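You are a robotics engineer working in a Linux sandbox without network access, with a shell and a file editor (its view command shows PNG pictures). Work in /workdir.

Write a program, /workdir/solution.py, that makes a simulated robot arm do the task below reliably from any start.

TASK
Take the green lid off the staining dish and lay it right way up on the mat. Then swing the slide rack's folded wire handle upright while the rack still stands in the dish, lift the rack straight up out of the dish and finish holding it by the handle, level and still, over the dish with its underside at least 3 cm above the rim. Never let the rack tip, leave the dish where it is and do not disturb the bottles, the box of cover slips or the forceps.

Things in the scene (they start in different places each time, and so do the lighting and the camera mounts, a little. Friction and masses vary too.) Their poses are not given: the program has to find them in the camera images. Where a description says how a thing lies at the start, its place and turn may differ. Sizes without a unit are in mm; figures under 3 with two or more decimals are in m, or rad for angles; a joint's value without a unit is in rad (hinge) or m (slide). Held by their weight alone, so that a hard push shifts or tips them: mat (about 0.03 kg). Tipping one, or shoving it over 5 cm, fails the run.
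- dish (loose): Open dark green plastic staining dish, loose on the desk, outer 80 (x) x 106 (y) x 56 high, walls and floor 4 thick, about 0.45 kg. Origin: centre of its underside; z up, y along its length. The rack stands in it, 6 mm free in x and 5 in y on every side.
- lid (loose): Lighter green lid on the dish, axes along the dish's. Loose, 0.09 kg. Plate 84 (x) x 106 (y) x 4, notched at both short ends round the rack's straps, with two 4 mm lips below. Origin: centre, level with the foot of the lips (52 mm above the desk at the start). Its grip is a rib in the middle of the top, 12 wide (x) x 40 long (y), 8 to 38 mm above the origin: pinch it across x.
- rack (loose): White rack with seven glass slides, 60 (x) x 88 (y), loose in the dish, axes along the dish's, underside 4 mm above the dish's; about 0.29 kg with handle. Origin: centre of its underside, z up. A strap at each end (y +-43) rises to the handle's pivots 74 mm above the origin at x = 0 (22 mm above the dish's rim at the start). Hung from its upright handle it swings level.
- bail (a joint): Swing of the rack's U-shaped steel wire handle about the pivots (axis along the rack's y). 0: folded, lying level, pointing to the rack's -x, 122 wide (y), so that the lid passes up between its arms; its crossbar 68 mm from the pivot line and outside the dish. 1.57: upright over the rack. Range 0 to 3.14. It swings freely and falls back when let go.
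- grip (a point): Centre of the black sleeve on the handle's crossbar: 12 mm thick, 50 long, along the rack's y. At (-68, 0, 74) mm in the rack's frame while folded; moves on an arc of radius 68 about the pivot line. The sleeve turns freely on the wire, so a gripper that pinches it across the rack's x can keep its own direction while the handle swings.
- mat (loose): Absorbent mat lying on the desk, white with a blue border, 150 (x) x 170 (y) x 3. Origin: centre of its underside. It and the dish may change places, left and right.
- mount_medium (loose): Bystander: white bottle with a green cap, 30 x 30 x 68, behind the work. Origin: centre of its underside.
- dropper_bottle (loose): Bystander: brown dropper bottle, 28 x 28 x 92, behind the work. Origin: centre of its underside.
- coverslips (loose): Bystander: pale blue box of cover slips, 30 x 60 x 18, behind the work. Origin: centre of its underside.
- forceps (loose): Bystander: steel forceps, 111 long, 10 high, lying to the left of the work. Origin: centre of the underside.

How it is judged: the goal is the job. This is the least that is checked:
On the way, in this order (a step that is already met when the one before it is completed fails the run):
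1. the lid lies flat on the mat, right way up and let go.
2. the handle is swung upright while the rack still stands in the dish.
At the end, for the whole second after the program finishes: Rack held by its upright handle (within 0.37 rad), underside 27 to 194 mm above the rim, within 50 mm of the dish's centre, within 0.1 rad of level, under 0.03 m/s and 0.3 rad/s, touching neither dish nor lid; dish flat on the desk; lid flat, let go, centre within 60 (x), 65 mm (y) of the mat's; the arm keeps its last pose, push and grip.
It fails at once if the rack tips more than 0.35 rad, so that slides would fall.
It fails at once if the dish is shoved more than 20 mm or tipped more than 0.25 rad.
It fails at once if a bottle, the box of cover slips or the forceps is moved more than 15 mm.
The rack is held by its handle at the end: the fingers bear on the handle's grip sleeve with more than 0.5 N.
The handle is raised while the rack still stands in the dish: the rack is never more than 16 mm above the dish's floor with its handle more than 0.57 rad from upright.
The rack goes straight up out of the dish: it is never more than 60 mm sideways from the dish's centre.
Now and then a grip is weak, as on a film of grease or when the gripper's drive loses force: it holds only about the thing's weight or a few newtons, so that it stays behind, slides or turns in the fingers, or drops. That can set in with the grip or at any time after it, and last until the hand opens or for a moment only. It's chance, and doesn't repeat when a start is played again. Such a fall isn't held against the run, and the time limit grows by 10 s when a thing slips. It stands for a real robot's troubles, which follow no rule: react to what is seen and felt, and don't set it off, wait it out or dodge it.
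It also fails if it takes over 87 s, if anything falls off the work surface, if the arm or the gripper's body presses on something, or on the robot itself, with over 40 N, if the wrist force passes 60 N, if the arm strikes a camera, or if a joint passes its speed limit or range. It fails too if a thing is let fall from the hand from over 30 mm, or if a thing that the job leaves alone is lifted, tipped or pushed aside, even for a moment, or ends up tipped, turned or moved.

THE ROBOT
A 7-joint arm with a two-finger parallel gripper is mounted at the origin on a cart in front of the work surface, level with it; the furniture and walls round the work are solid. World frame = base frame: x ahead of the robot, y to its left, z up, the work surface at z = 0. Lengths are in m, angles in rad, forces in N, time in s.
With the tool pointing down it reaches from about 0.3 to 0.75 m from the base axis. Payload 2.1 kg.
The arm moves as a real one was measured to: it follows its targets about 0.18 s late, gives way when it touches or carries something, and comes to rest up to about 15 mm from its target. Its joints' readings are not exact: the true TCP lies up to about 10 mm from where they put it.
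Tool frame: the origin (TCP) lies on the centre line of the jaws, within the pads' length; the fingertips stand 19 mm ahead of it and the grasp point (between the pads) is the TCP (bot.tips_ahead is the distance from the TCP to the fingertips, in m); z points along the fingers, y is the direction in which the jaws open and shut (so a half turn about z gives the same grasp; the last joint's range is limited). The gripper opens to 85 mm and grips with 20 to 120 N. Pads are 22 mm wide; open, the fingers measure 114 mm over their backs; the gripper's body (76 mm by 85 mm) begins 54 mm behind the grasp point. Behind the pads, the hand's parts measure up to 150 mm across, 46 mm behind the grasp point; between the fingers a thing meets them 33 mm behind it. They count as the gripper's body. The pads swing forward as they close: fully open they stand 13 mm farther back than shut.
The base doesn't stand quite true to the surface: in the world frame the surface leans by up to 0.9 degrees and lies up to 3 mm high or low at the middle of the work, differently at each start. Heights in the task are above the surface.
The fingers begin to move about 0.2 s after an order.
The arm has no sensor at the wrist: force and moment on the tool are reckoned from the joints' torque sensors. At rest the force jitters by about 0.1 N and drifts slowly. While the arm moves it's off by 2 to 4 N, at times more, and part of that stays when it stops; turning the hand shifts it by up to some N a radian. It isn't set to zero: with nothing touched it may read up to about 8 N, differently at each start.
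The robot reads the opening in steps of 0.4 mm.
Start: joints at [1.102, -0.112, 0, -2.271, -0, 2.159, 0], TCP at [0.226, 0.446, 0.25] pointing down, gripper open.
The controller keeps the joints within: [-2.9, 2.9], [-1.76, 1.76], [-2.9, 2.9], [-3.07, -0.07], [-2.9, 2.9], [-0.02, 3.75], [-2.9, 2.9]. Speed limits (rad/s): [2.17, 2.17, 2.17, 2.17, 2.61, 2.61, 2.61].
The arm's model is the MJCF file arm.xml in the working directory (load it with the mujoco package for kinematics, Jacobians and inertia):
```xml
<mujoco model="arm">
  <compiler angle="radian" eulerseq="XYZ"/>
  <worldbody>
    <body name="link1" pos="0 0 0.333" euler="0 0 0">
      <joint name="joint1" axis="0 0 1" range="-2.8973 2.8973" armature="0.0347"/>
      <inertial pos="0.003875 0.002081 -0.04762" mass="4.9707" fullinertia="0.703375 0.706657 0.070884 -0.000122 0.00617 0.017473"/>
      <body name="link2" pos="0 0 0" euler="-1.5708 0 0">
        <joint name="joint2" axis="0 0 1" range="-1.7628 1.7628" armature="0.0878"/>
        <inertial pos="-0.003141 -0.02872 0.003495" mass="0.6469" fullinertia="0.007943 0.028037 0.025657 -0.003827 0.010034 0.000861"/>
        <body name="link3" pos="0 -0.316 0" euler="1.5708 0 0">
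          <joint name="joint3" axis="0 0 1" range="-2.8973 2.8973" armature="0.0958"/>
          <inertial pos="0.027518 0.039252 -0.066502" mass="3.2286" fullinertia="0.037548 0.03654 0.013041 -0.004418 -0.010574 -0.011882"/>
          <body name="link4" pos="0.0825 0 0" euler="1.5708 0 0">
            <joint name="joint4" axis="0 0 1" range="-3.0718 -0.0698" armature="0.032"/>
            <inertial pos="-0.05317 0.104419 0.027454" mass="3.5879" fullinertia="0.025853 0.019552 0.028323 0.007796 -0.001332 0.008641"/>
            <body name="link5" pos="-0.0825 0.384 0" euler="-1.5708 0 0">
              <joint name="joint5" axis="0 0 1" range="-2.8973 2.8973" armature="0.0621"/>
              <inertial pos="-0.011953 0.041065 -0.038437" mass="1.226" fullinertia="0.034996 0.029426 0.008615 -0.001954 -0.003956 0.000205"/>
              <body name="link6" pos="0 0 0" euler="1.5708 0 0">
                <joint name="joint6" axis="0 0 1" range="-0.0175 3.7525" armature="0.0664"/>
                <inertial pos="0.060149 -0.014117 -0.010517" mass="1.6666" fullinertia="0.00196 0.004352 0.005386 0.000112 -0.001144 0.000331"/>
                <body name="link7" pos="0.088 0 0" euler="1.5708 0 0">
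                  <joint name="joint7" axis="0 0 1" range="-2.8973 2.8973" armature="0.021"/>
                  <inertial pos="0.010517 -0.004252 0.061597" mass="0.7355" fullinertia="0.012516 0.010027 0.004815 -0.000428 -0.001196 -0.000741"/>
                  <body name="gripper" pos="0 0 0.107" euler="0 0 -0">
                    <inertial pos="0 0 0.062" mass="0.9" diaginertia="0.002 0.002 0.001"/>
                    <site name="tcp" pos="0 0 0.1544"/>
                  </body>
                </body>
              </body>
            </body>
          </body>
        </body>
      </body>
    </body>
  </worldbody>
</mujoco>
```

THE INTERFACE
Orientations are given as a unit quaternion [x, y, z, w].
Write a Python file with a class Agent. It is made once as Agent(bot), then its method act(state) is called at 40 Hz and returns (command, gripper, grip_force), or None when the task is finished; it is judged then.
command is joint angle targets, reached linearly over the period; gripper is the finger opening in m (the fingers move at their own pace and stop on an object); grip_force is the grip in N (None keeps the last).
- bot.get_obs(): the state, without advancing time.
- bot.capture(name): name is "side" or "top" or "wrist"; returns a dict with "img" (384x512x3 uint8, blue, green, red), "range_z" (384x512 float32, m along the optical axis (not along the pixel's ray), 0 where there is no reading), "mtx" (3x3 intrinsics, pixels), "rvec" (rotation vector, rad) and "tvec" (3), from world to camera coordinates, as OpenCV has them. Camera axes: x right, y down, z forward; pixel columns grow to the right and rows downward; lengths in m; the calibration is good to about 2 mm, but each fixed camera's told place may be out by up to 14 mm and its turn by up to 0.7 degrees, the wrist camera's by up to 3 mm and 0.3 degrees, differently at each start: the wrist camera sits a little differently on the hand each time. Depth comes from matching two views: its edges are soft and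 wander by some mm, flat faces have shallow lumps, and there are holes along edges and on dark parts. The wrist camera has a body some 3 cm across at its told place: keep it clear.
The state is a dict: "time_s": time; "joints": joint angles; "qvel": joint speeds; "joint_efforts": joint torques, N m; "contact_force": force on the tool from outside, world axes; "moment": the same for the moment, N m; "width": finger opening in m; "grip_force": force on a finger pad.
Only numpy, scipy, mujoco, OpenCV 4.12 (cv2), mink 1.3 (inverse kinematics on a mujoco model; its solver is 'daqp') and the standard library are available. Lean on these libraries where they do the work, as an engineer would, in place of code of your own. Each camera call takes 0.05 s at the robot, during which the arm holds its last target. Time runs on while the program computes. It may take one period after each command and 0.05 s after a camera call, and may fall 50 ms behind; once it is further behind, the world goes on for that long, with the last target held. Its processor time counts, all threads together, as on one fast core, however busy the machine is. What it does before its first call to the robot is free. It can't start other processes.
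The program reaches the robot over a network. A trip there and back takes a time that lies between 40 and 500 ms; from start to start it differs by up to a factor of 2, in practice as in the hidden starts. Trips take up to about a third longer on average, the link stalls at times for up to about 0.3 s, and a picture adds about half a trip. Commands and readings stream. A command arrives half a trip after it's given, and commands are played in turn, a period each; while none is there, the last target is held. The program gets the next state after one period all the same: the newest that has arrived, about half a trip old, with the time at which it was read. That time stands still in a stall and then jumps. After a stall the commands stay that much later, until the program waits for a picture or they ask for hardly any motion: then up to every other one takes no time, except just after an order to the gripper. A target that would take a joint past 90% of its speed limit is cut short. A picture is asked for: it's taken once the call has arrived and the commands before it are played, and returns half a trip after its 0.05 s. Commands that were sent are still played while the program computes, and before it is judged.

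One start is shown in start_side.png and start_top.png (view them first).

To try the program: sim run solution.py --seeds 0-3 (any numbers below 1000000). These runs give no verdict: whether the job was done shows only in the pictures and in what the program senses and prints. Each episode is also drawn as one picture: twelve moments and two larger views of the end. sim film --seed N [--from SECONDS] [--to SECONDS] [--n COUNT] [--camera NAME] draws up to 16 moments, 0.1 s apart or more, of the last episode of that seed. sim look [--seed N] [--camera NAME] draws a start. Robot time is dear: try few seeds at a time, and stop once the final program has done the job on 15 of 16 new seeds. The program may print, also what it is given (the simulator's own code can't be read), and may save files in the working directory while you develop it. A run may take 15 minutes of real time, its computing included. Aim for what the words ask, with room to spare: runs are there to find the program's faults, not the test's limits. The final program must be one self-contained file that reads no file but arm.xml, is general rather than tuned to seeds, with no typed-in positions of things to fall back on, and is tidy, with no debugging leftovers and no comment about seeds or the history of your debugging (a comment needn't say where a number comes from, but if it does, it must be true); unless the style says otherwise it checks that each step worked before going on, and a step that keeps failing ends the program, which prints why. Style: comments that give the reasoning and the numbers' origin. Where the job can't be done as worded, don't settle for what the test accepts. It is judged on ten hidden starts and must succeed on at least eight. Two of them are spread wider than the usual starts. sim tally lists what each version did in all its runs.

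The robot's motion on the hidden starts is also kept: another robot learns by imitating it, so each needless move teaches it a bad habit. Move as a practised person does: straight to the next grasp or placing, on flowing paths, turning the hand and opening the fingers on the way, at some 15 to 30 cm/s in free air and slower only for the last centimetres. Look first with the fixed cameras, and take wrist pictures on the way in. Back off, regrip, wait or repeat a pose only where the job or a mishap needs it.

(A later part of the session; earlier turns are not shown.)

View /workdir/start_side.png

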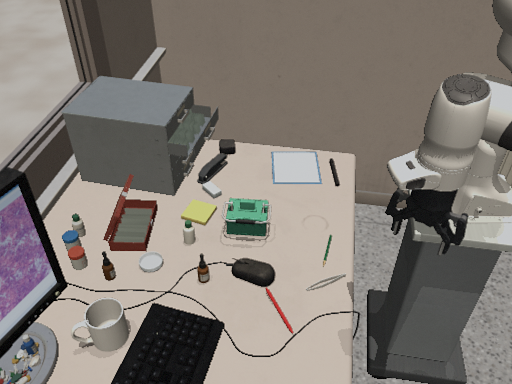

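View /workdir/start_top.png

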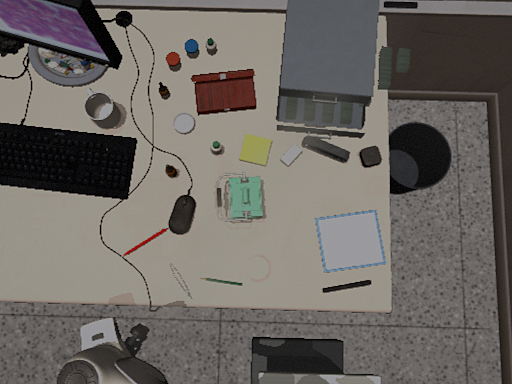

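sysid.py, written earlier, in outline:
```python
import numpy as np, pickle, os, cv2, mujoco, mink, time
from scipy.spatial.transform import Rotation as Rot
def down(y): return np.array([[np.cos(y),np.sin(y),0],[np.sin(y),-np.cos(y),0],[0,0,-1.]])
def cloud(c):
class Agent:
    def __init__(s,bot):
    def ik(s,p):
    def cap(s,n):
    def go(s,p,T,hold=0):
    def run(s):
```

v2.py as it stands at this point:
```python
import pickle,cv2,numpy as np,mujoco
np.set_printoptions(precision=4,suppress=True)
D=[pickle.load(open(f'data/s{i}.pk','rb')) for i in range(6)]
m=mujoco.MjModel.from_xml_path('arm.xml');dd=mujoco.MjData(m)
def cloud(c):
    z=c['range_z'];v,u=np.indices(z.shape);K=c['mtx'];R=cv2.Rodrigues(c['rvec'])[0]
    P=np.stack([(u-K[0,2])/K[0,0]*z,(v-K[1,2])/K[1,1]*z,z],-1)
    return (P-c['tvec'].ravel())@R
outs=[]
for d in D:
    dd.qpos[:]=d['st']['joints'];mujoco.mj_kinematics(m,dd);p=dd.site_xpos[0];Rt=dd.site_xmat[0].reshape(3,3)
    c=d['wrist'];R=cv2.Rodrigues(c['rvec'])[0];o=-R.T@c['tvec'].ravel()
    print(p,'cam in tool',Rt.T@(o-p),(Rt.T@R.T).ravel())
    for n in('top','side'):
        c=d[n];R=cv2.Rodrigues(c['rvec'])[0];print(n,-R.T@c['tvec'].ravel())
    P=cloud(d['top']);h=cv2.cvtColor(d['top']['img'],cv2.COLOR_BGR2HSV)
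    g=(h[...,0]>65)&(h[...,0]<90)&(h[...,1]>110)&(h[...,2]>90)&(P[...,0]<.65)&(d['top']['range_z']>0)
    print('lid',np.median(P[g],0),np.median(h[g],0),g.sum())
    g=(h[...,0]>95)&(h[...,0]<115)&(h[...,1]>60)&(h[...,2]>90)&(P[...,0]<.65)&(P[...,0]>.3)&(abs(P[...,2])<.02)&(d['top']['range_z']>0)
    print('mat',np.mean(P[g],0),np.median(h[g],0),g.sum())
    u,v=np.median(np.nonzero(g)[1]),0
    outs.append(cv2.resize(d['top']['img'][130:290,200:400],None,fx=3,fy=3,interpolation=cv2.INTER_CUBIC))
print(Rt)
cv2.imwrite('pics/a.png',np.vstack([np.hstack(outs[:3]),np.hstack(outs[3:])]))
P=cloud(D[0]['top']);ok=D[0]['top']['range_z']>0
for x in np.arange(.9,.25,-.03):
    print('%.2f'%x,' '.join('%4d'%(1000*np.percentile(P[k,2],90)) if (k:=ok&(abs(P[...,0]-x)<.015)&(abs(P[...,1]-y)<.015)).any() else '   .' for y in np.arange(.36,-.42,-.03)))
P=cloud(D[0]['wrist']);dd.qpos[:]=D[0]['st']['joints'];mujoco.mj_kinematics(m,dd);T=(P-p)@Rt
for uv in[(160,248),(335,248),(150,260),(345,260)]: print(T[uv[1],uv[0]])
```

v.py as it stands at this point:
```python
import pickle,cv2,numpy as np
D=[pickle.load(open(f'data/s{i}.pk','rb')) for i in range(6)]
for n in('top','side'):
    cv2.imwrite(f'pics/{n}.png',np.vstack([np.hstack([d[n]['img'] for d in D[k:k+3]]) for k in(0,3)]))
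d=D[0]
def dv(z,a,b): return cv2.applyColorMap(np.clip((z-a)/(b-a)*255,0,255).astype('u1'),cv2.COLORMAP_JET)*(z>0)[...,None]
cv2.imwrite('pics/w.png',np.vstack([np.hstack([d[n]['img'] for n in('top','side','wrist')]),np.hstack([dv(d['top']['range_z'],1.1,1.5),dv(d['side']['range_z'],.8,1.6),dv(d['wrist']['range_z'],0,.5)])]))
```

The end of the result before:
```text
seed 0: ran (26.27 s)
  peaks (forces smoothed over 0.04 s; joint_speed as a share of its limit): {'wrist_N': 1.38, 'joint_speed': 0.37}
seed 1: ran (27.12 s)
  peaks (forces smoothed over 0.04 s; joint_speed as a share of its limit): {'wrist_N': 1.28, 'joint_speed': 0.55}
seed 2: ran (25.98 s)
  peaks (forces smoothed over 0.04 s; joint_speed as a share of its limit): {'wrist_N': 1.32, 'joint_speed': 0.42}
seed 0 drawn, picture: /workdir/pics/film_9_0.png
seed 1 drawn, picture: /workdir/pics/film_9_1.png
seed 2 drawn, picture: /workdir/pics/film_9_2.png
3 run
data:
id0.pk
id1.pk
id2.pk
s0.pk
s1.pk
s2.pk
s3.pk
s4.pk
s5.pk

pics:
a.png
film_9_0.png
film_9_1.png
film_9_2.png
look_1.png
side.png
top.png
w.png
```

```bash
cd /workdir; cat > pl.py <<'E'
import numpy as np,cv2,mujoco,pickle
np.set_printoptions(precision=4,suppress=True,linewidth=170)
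m=mujoco.MjModel.from_xml_path('arm.xml');dd=mujoco.MjData(m)
def fk(q):
    dd.qpos[:]=q;mujoco.mj_kinematics(m,dd);return dd.site_xpos[0].copy(),dd.site_xmat[0].reshape(3,3).copy()
COL=[(0,0,220),(0,160,0),(220,0,0),(0,160,200),(200,0,200),(160,160,0),(0,0,0)]
def plot(panels,fn,W=1600,H=170):
    out=[]
    for name,t,Y in panels:
        Y=np.array(Y,float).reshape(len(t),-1);im=np.full((H,W,3),255,'u1');a,b=np.nanmin(Y),np.nanmax(Y)+1e-9;t=np.array(t)
        X=lambda t_:50+(t_-t[0])/(t[-1]-t[0])*(W-60);F=lambda y:H-12-(y-a)/(b-a)*(H-24)
        for s in range(int(np.ceil(t[0])),int(t[-1])+1):
            cv2.line(im,(int(X(s)),0),(int(X(s)),H),(225,)*3);cv2.putText(im,str(s),(int(X(s)),H-2),0,.35,(0,0,0))
        for y in list(np.linspace(a,b,5)): cv2.putText(im,'%.3g'%y,(0,int(F(y))+3),0,.35,(0,0,0))
        if a<0<b: cv2.line(im,(50,int(F(0))),(W,int(F(0))),(170,)*3)
        for k in range(Y.shape[1]): cv2.polylines(im,[np.c_[X(t),F(Y[:,k])].astype('i4')],False,COL[k%7],1,cv2.LINE_AA)
        cv2.putText(im,name,(60,12),0,.5,(0,0,0));im[-1]=0;out.append(im)
    cv2.imwrite(fn,np.vstack(out))
E
cat > a1.py <<'E'
from pl import *
log,pics=pickle.load(open('data/id0.pk','rb'))
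t=np.arange(len(log))/40
qc=np.array([l[1] for l in log]);q=np.array([l[3]['joints'] for l in log]);ts=np.array([l[3]['time_s'] for l in log])
P=np.array([fk(x)[0] for x in q]);Pc=np.array([l[0][:3] for l in log])
plot([('err xyz mm',t,1000*(P-Pc))]+[('q%d cmd-meas mrad'%(j+1),t,np.c_[1000*(qc-q)[:,j],1000*.25*np.gradient(qc[:,j])*40].clip(-50,50)) for j in (0,1,3,5,6)]+[('ts-t',t,ts-t),('F',t,[l[3]['contact_force'] for l in log]),('w',t,[[l[2],l[3]['width']] for l in log])],'pics/a.png')
ims=[]
for i in range(3):
    log,pics=pickle.load(open(f'data/id{i}.pk','rb'))
    print([(k,round(o['time_s']-log[max(k-1,0)][3]['time_s'],3)) for n,k,o,c in pics])
    ims.append([c['img'] for n,k,o,c in pics if n=='wrist'])
cv2.imwrite('pics/w.png',np.vstack([np.hstack(ims[0][k:k+3]) for k in(0,3,6)]))
E
python a1.py
```

View /workdir/pics/a.png

View /workdir/pics/w.png

```text
[(0, 0.15), (88, 0.225), (108, 0.225), (164, 0.233), (228, 0.233), (300, 0.233), (364, 0.242), (428, 0.233), (612, 0.225), (896, 0.467), (896, 0.667), (896, 0.858)]
[(0, 0.133), (88, 0.217), (108, 0.208), (164, 0.217), (228, 0.217), (300, 0.208), (364, 0.208), (428, 0.217), (612, 0.267), (896, 0.175), (896, 0.392), (896, 0.575)]
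[(0, 0.2), (88, 0.3), (108, 0.308), (164, 0.317), (228, 0.3), (300, 0.308), (364, 0.3), (428, 0.3), (612, 0.325), (896, 0.308), (896, 0.583), (896, 0.85)]
```

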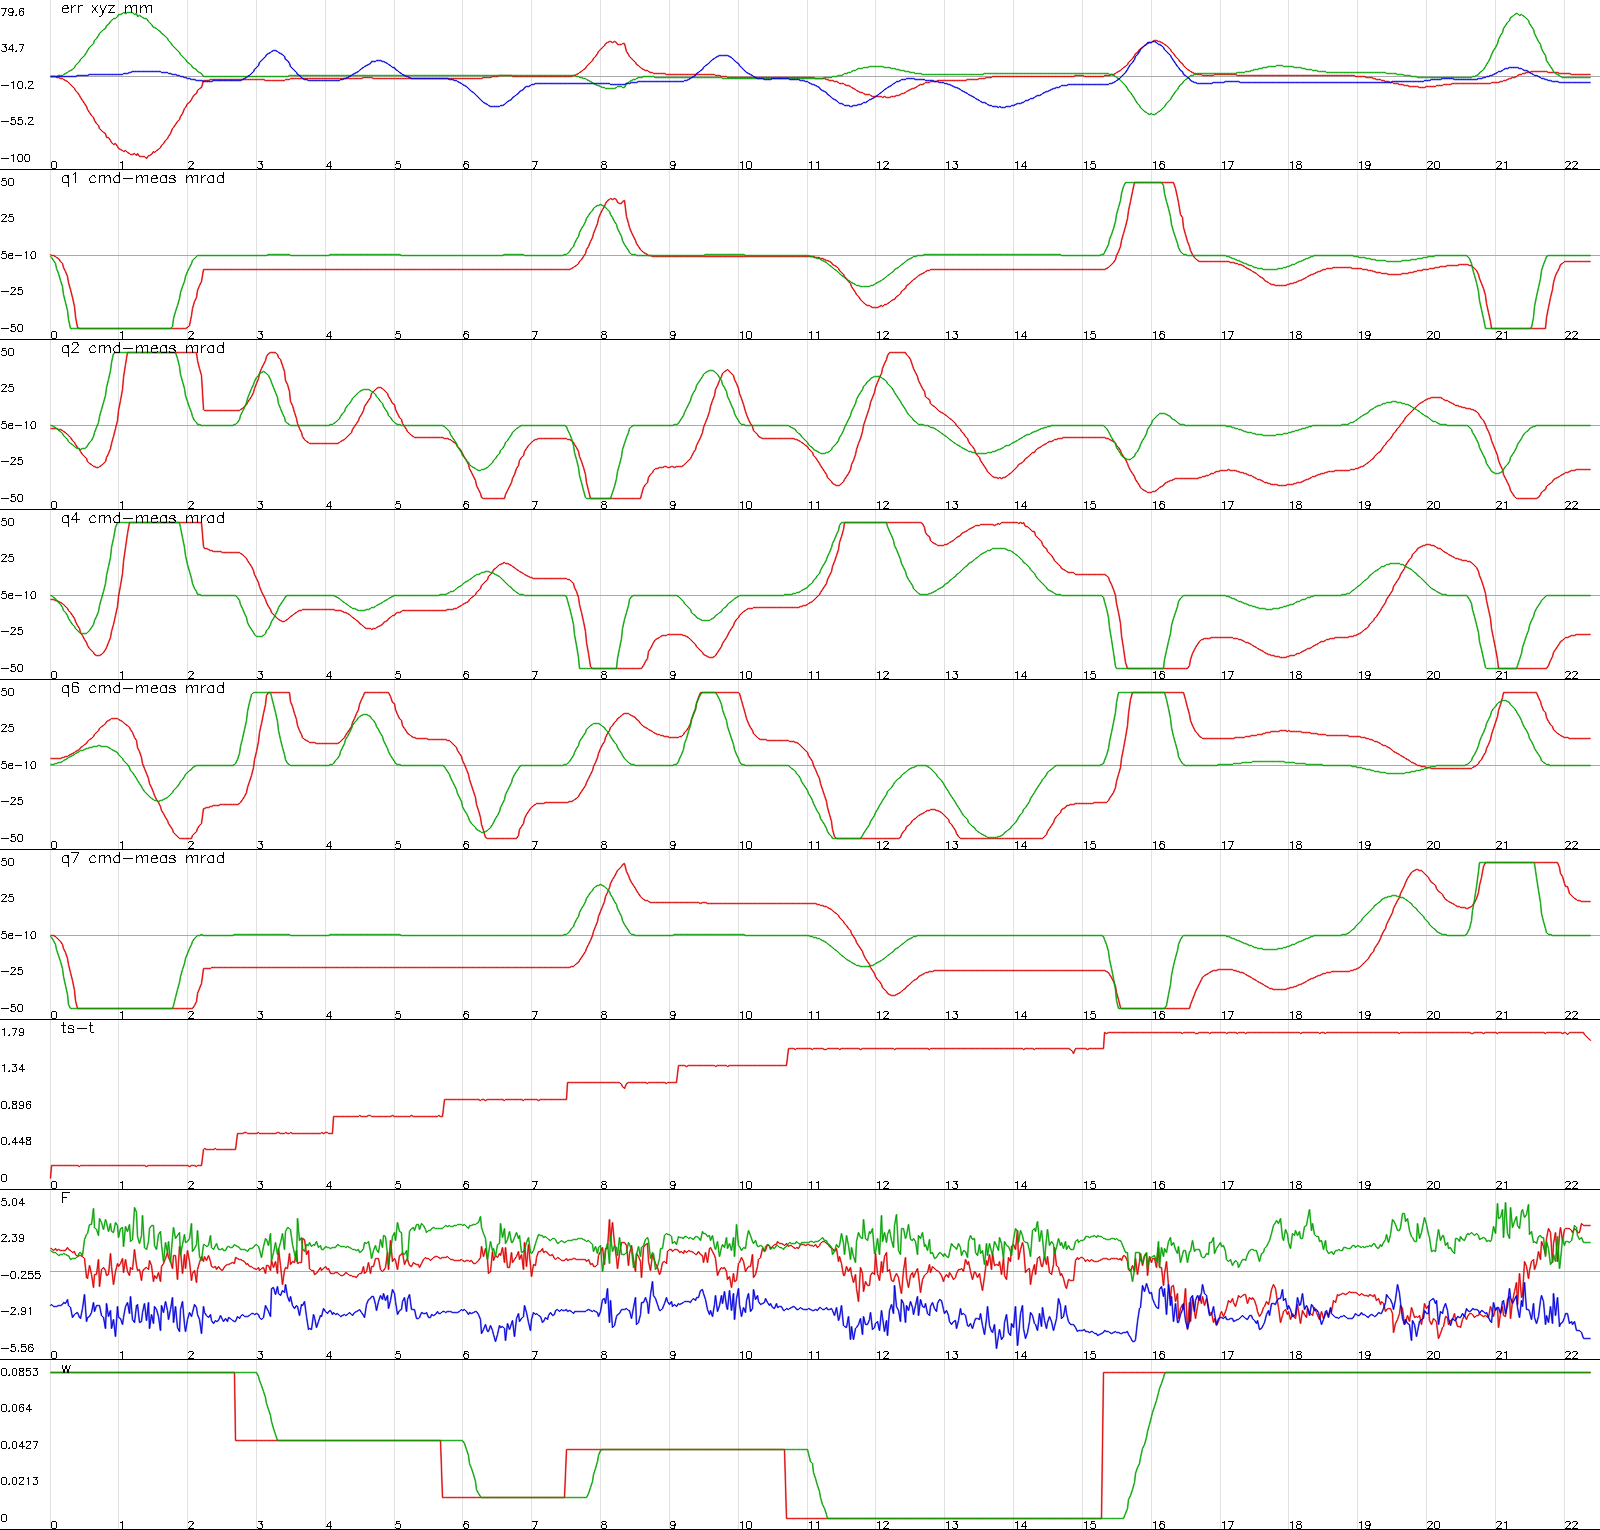

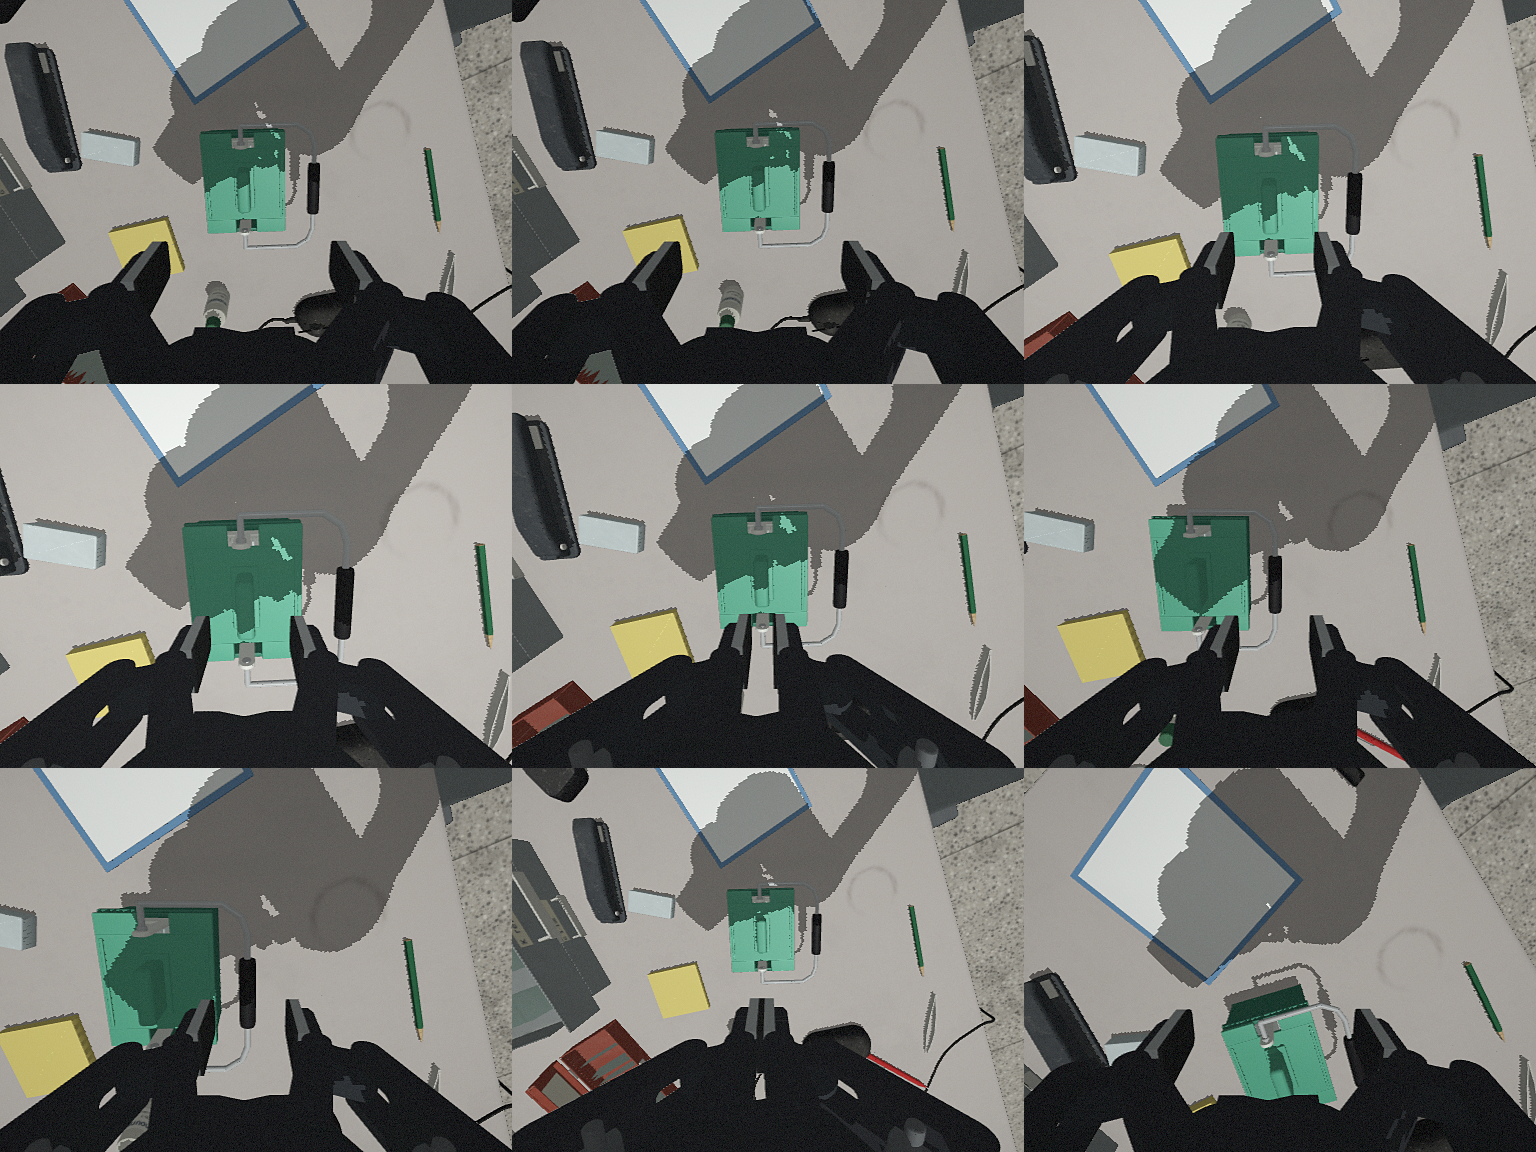

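```bash
cd /workdir; cat > a2.py <<'E'
from pl import *
from scipy.optimize import least_squares
from scipy.signal import savgol_filter
def jac(q):
    dd.qpos[:]=q;mujoco.mj_forward(m,dd);J=np.zeros((6,7));mujoco.mj_jacSite(m,dd,J[:3],J[3:],0)
    Jf=np.zeros((6,7));mujoco.mj_jacBody(m,dd,Jf[:3],Jf[3:],m.nbody-1);M=np.zeros((7,7))
    for i in range(7): mujoco.mj_mulM(m,dd,M[i],np.eye(7)[i])
    return J,Jf,M,dd.qfrc_bias.copy()
Kq=np.array([40,30,50,25,35,25,10.]);Dq=np.array([4,6,5,5,3,2,1.]);Kx=np.array([750]*3+[15]*3);Dx=np.array([37]*3+[2]*3)
R=[]
for i,rtt in zip(range(3),(.125,.11,.2)):
    log,pics=pickle.load(open(f'data/id{i}.pk','rb'))
    qc=np.array([l[1] for l in log]);q=np.array([l[3]['joints'] for l in log]);v=np.array([l[3]['qvel'] for l in log]);ts=np.array([l[3]['time_s'] for l in log]);ef=np.array([l[3]['joint_efforts'] for l in log])
    n=len(log);k=np.arange(n);JJ=[jac(x) for x in q]
    ok=np.ones(n,bool)
    for _,kk,_,_ in pics: ok[max(kk-3,0):kk+14]=False
    dt=np.diff(ts)
    for b in np.nonzero(abs(dt-.025)>.02)[0]: ok[max(b-3,0):b+5]=False
    a=savgol_filter(v,7,2,deriv=1,delta=.025,axis=0)
    R.append(dict(qc=qc,q=q,v=v,a=a,ok=ok,J=np.array([j[0] for j in JJ]),Jf=np.array([j[1] for j in JJ]),M=np.array([j[2] for j in JJ]),g=np.array([j[3] for j in JJ]),ef=ef,ts=ts))
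def tau(r,d,Kq,Dq,Kx,Dx,s):
    k=np.arange(len(r['q']));e=np.stack([np.interp(k-d,k,r['qc'][:,j]) for j in range(7)],1)-r['q'];J=r['Jf']+s*(r['J']-r['Jf'])
    f=lambda K,x:np.einsum('nij,ni->nj',J,K*np.einsum('nij,nj->ni',J,x))
    return Kq*e+f(Kx,e)-Dq*r['v']-f(Dx,r['v'])-np.einsum('nij,nj->ni',r['M'],r['a'])
def un(x): return x[:3],x[3:10],x[10:17],np.repeat(x[17:19],3),np.repeat(x[19:21],3),x[21],x[22:43].reshape(3,7),x[43:].reshape(3,7)
def res(x):
    d,kq,dq,kx,dx,s,F,B=un(x);o=[]
    for i,r in enumerate(R):
        t=tau(r,d[i],kq,dq,kx,dx,s);mv=(abs(r['v'])>.02)&r['ok'][:,None]
        o.append(((t-F[i]*np.sign(r['v'])-B[i])*mv).ravel())
    return np.r_[np.concatenate(o),(kq/Kq-1)*np.array([3,100,3,3,3,3,3]),(dq/Dq-1)*.3]
x0=np.r_[5,5,8,Kq,Dq,750,15,37,2,0,np.ones(21)*.5,np.zeros(21)]
s=least_squares(res,x0,loss='soft_l1',f_scale=.1,x_scale=np.maximum(abs(x0),1))
for v in un(s.x):print(v)
d,kq,dq,kx,dx,ss,F,B=un(s.x);r=R[0];t=tau(r,d[0],kq,dq,kx,dx,ss)
plot([('tau%d'%(j+1),np.arange(len(t))/40,np.c_[t[:,j].clip(-3,3)*r['ok'],(r['v'][:,j]*10).clip(-1,1)]) for j in range(7)],'pics/a.png')
E
python a2.py
```

View /workdir/pics/a.png

```text
[7.216  6.6048 9.4441]
[36.8308 29.9894 50.0039 18.5688 35.     20.1677  5.8736]
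[5.3273 6.2461 4.9897 4.4423 3.     1.9174 0.6991]
[309.2474 309.2474 309.2474  10.9665  10.9665  10.9665]
[31.0538 31.0538 31.0538  1.6163  1.6163  1.6163]
0.11924859249905716
[[ 0.62    0.9844  2.3719  0.8376 -1.6024  0.4487  0.3445]
 [ 0.6745  0.9953 -2.257   0.8464 -2.3455  0.459   0.3559]
 [ 0.5594  1.034   2.2222  0.838   3.4573  0.4656  0.3403]]
[[-0.3278 -1.3664 -2.2002  0.7798 -2.8914  0.1171  0.0013]
 [-0.4172 -1.2609 -0.0875  0.7116  0.      0.0649  0.0079]
 [-0.3452 -1.0757 -1.6303  0.701   0.      0.0615  0.0091]]
```

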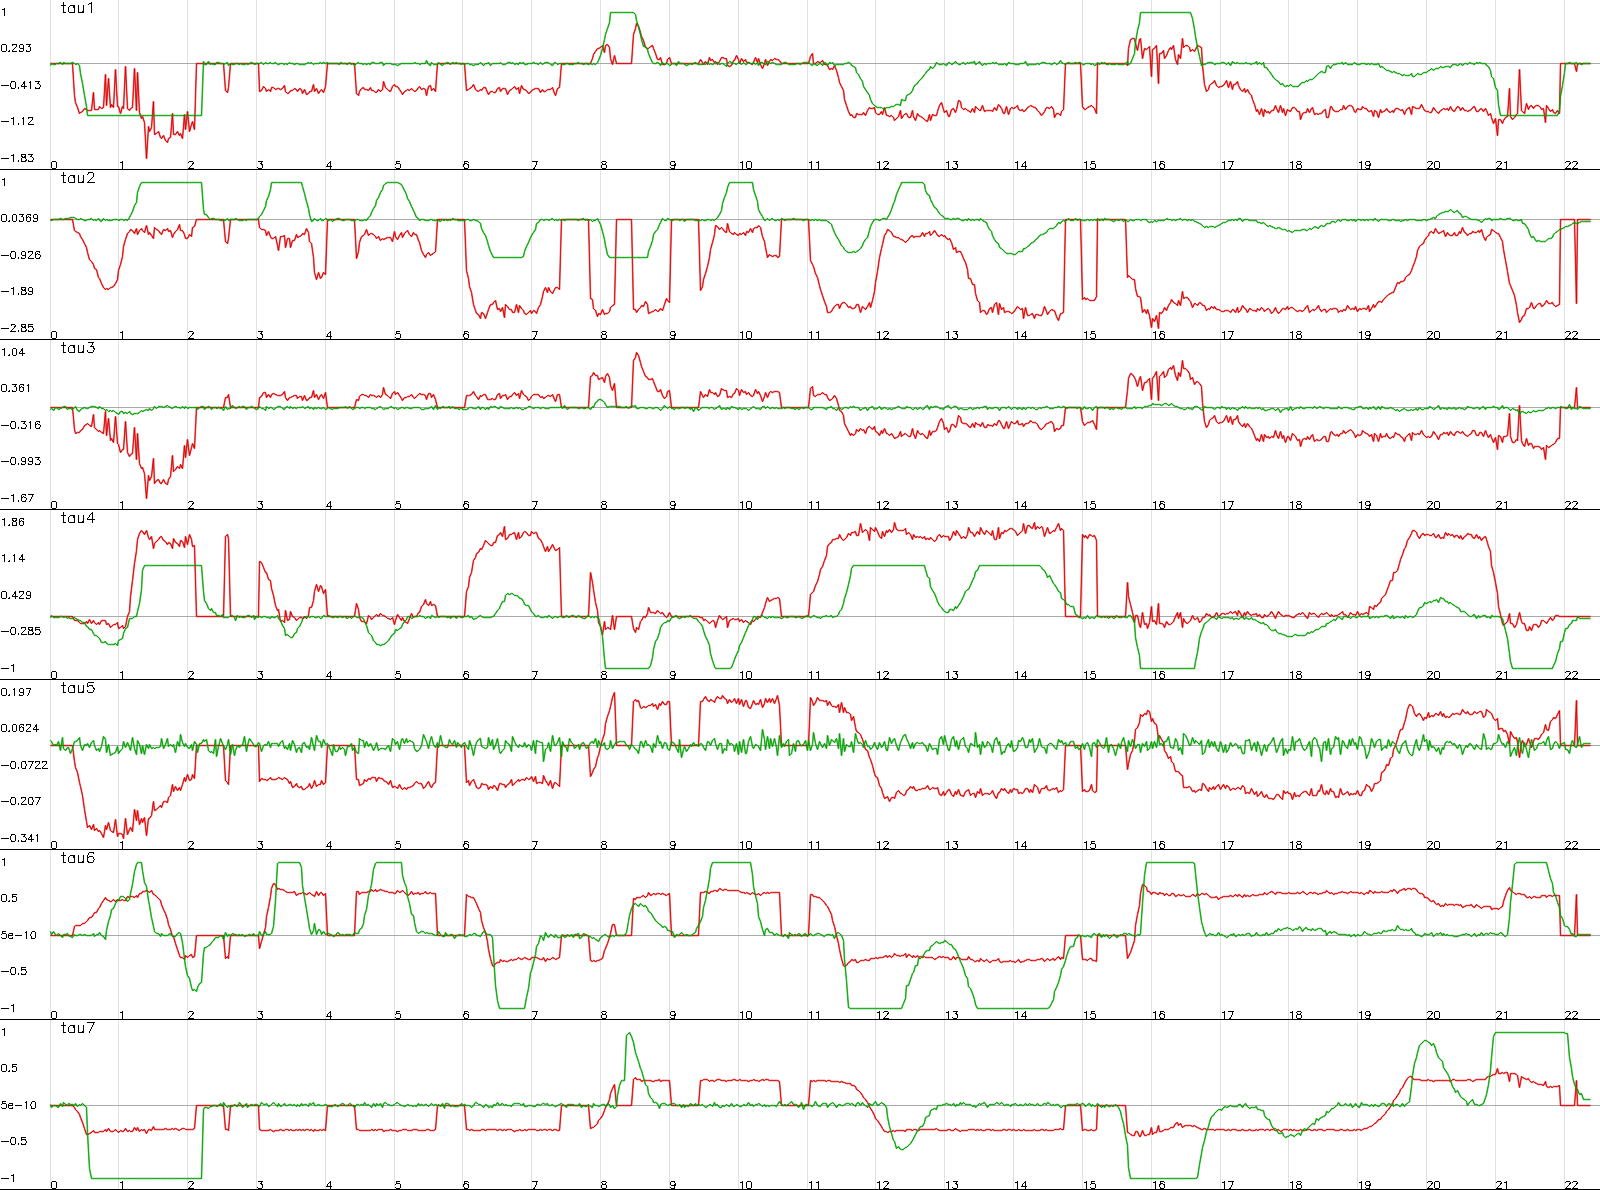

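```bash
cd /workdir; cat > a3.py <<'E'
exec(open('a2.py').read().split('def un')[0])
for kx,kq in((400,Kq),(750,Kq),(400,np.array([40,30,50,25,35,25,10.])*[1,1,1,1,1,1,.7])):
  def res(x):
    o=[]
    for i,r in enumerate(R):
        t=tau(r,x[i],kq,x[45:52],np.array([kx]*3+[15]*3),Dx,x[52]);mv=(abs(r['v'])>.015)&r['ok'][:,None];mv[:,[2,4]]=0
        o.append(((t-x[3:24].reshape(3,7)[i]*np.sign(r['v'])-x[24:45].reshape(3,7)[i])*mv).ravel())
    return np.r_[np.concatenate(o),(x[45:52]-Dq)*.01,x[3:45]*.001]
  s=least_squares(res,np.r_[7,7,9,np.ones(21)*.5,np.zeros(21),Dq,0],loss='soft_l1',f_scale=.1);x=s.x
  print(kx,s.cost,x[:3],x[45:]);print(x[3:24].reshape(3,7));print(x[24:45].reshape(3,7))
for r in R:
    t=tau(r,7,Kq,Dq,np.array([400]*3+[15]*3),Dx,0)
    for j in(2,4): print(j,np.ptp(r['q'][:,j]),np.percentile(t[r['ok'],j],[1,99]))
E
python a3.py
```

```text
400 23.04748181485966 [ 7.9058  7.3076 10.1358] [4.5453 6.1731 5.     5.1485 3.     2.1341 1.0224 0.0837]
[[ 0.7163  1.1407  0.      1.049   0.      0.563   0.5094]
 [ 0.7551  1.1528 -0.      1.0543 -0.      0.5696  0.53  ]
 [ 0.6765  1.1778  0.      1.0385 -0.      0.5751  0.506 ]]
[[-0.3955 -1.6834 -0.      1.0046 -0.      0.1585 -0.0039]
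 [-0.468  -1.557  -0.      0.9167  0.      0.095   0.0068]
 [-0.3933 -1.326  -0.      0.9297 -0.      0.0908  0.0076]]
750 99.12333245009312 [10.2412  9.5554 12.3237] [ 0.0452  6.5871  5.      3.3009  3.      0.7221 -0.5555 -0.1596]
[[ 0.8936  1.7805  0.      1.6129  0.      0.4396  0.526 ]
 [ 1.0968  1.8969 -0.      1.7503  0.      0.4188  0.5779]
 [ 1.1438  1.8644 -0.      1.7533  0.      0.4517  0.4717]]
[[-0.89   -2.7855 -0.      1.7432  0.      0.3015 -0.0753]
 [-0.8566 -2.5667  0.      1.6545  0.      0.2281 -0.0496]
 [-0.6785 -2.149   0.      1.4037 -0.      0.2217 -0.0687]]
400 22.982994839156802 [ 7.8974  7.2945 10.1246] [4.5833 6.1838 5.     5.1633 3.     2.1376 0.6838 0.0816]
[[ 0.7166  1.1421 -0.      1.0495  0.      0.5629  0.4425]
 [ 0.7573  1.1554  0.      1.0563 -0.      0.5695  0.4645]
 [ 0.6772  1.1801 -0.      1.04   -0.      0.5748  0.4329]]
[[-0.3951 -1.6835 -0.      1.0043 -0.      0.1586 -0.0037]
 [-0.4673 -1.5564 -0.      0.9164 -0.      0.095   0.0069]
 [-0.3929 -1.3258 -0.      0.9284  0.      0.0908  0.0073]]
2 0.007245288185613239 [-2.4324  1.7311]
4 4.109171698152823e-05 [-0.4239  0.2328]
2 0.007768422974393668 [-1.79    0.8823]
4 4.092129943711528e-05 [-0.3633  0.2574]
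2 0.011020053721846376 [-8.7356  3.5582]
4 3.488717067366768e-05 [-0.2851  0.8005]
```

```bash
cd /workdir; cat > a4.py <<'E'
from pl import *
from sysid import cloud
ims=[]
for i in range(3):
    log,pics=pickle.load(open(f'data/id{i}.pk','rb'))
    for n,k,o,c in pics:
        P=cloud(c);ok=(c['range_z']>0)&(abs(P[...,2])<.025)&(P[...,0]>.33)&(P[...,0]<.75)&(abs(P[...,1]-.1)<.3);Q=P[ok][::7];A=np.c_[Q[:,:2]-[.55,.1],np.ones(len(Q))];s=np.ones(len(Q),bool)
        for th in(.01,.005,.003,.002,.002): w=np.linalg.lstsq(A[s],Q[s,2],rcond=None)[0];s=abs(A@w-Q[:,2])<th
        H=P[...,2]-(P[...,:2]-[.55,.1])@w[:2]-w[2]
        h=cv2.cvtColor(c['img'],cv2.COLOR_BGR2HSV);g=(h[...,0]>65)&(h[...,0]<90)&(h[...,1]>70)&(h[...,2]>35)&(c['range_z']>0)&(H>.04)
        b=(h[...,2]<35)&(c['range_z']>.15)&(H>.06)&(H<.1)
        print(i,n,w*1000,'sd %.1f'%(1000*np.std((A@w-Q[:,2])[s])),'lid',np.percentile(H[g],[20,50,80,97])*1000,'sleeve',b.sum(),np.percentile(H[b],[50,80])*1000 if b.any() else 0)
        if n=='wrist' and k in(164,428):
            v=cv2.applyColorMap(np.clip(H/.1*255,0,255).astype('u1'),cv2.COLORMAP_JET)*(c['range_z']>0)[...,None]
            ims.append(np.vstack([cv2.convertScaleAbs(c['img'],alpha=1.6)[110:340,110:370],v[110:340,110:370]]))
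cv2.imwrite('pics/a.png',cv2.resize(np.hstack(ims[:4]),None,fx=1.8,fy=1.8,interpolation=cv2.INTER_NEAREST))
cv2.imwrite('pics/w.png',cv2.resize(np.vstack([cv2.convertScaleAbs(pickle.load(open(f'data/id{i}.pk','rb'))[1][6][3]['img'],alpha=2.2)[215:285,170:330] for i in range(3)]),None,fx=6,fy=6,interpolation=cv2.INTER_NEAREST))
E
python a4.py
```

View /workdir/pics/a.png

View /workdir/pics/w.png

```text
0 top [-2.1993  6.8569  2.7317] sd 1.1 lid [51.2815 56.3627 61.5968 75.9853] sleeve 149 [89.2764 97.3956]
0 wrist [25.4963  1.5934  7.1182] sd 0.8 lid [59.0433 59.9637 60.9518 89.3009] sleeve 318 [82.0226 83.3023]
0 wrist [25.4795  1.5684  7.022 ] sd 0.8 lid [59.0664 59.9652 61.0243 89.4042] sleeve 334 [82.0669 83.1359]
0 wrist [25.4165  2.158   6.66  ] sd 0.8 lid [59.1971 60.047  61.0688 89.816 ] sleeve 514 [82.4308 83.5669]
0 wrist [25.4054  2.8508  6.5167] sd 0.8 lid [59.2848 60.0783 61.2291 89.9614] sleeve 836 [82.7323 83.8057]
0 wrist [25.489   1.8496  6.8116] sd 0.8 lid [59.2094 60.0274 61.1037 89.7581] sleeve 501 [82.4257 83.5299]
0 wrist [25.4432  3.996   8.0412] sd 0.8 lid [59.1588 60.0715 61.4202 89.6057] sleeve 412 [82.1626 83.3357]
0 wrist [25.4137  4.719   7.9336] sd 0.8 lid [59.2176 60.0652 62.0579 89.7552] sleeve 706 [82.9222 83.7322]
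0 wrist [25.5897  0.5209  7.1092] sd 0.9 lid [58.8349 59.9367 61.0045 89.4141] sleeve 158 [80.6138 83.0353]
0 wrist [23.9733 -1.6088  7.4091] sd 0.9 lid [59.0575 60.0286 61.3107 89.1143] sleeve 200 [82.7668 84.0977]
0 top [-3.8546  9.9733  2.8174] sd 1.1 lid [52.1912 57.176  62.363  79.0246] sleeve 141 [89.4972 96.8951]
0 side [ -6.5896   9.4162 -13.0876] sd 1.1 lid [51.7759 59.7857 66.353  79.5822] sleeve 191 [87.226  94.9856]
1 top [11.5837 16.5712  9.7849] sd 1.1 lid [53.2073 58.9193 64.5513 80.4829] sleeve 111 [90.6301 96.9585]
1 wrist [24.5326  7.2512  2.1563] sd 0.8 lid [58.9928 59.9174 60.9323 89.2357] sleeve 258 [81.1677 83.2965]
1 wrist [24.6663  7.1741  2.0845] sd 0.8 lid [58.9981 59.9001 60.8792 89.3589] sleeve 189 [82.4457 83.3588]
1 wrist [24.7881  7.9688  1.7675] sd 0.8 lid [59.076  59.8873 60.8739 89.597 ] sleeve 578 [82.0673 83.4359]
1 wrist [25.2632  8.7022  1.7444] sd 0.8 lid [59.0445 59.841  60.8997 89.6083] sleeve 887 [81.8956 83.2325]
1 wrist [26.01    8.453   2.0571] sd 0.9 lid [58.953  59.7861 60.8173 89.2697] sleeve 418 [82.3518 83.4099]
1 wrist [26.1135 10.3089  2.3924] sd 0.8 lid [58.9923 59.883  61.0597 89.3766] sleeve 650 [81.7026 83.2658]
1 wrist [25.9967 10.7733  2.2721] sd 0.8 lid [59.0929 59.9437 61.5971 89.5402] sleeve 1071 [81.9284 83.3162]
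1 wrist [24.7235  6.1891  2.0819] sd 0.9 lid [58.8313 59.8644 60.9172 89.1704] sleeve 193 [76.0614 81.7505]
1 wrist [25.0144  7.0731  2.6582] sd 0.9 lid [58.5775 59.5215 60.5517 85.1971] sleeve 317 [81.2994 83.0749]
1 top [12.46   14.6258 10.4417] sd 1.1 lid [54.7662 60.5059 69.9112 83.4189] sleeve 154 [89.7944 97.1344]
1 side [ 16.4004  19.4915 -14.6676] sd 1.1 lid [49.5759 57.0102 64.7458 76.2763] sleeve 235 [90.2009 96.848 ]
2 top [-11.137    7.7524   2.7187] sd 1.1 lid [53.6608 59.9436 65.4283 80.2365] sleeve 124 [92.2721 97.1726]
2 wrist [ 7.6464 -9.7253  5.6052] sd 0.9 lid [59.1287 60.0419 61.0717 89.3304] sleeve 2 [69.1854 70.5668]
2 wrist [ 7.5986 -9.8106  5.4907] sd 0.9 lid [59.1687 60.05   61.0904 89.1733] sleeve 1 [87.3597 87.3597]
2 wrist [ 7.0942 -9.2189  5.1357] sd 0.9 lid [59.2845 60.086  61.2575 89.7742] sleeve 13 [81.1871 92.4296]
2 wrist [ 6.9301 -8.835   4.9925] sd 0.8 lid [59.3696 60.1415 61.5829 89.9401] sleeve 30 [73.3396 88.8565]
2 wrist [ 6.5648 -8.8063  5.3154] sd 0.9 lid [59.3676 60.2052 61.4701 90.0107] sleeve 5 [70.2122 71.0602]
2 wrist [ 8.17   -7.8564  5.8672] sd 0.9 lid [59.3156 60.1685 62.5616 89.7692] sleeve 175 [78.8174 82.6778]
2 wrist [ 6.8886 -4.3369  5.7981] sd 1.0 lid [59.5353 60.4448 65.2534 90.2093] sleeve 640 [82.5653 83.5126]
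2 wrist [  7.4028 -12.693    5.2223] sd 0.9 lid [58.9193 60.0025 61.1833 89.3486] sleeve 2 [86.0743 91.2376]
2 wrist [  4.8116 -14.1887   4.2314] sd 0.8 lid [59.3262 60.1847 61.8731 90.5792] sleeve 7 [73.7791 97.8144]
2 top [-13.594    6.7024   2.748 ] sd 1.1 lid [54.9514 60.1488 65.9153 81.0234] sleeve 162 [88.3092 96.1485]
2 side [-13.9152  -3.7234   8.0112] sd 1.1 lid [48.9501 60.2296 65.5074 72.5969] sleeve 292 [87.3136 96.3873]
```

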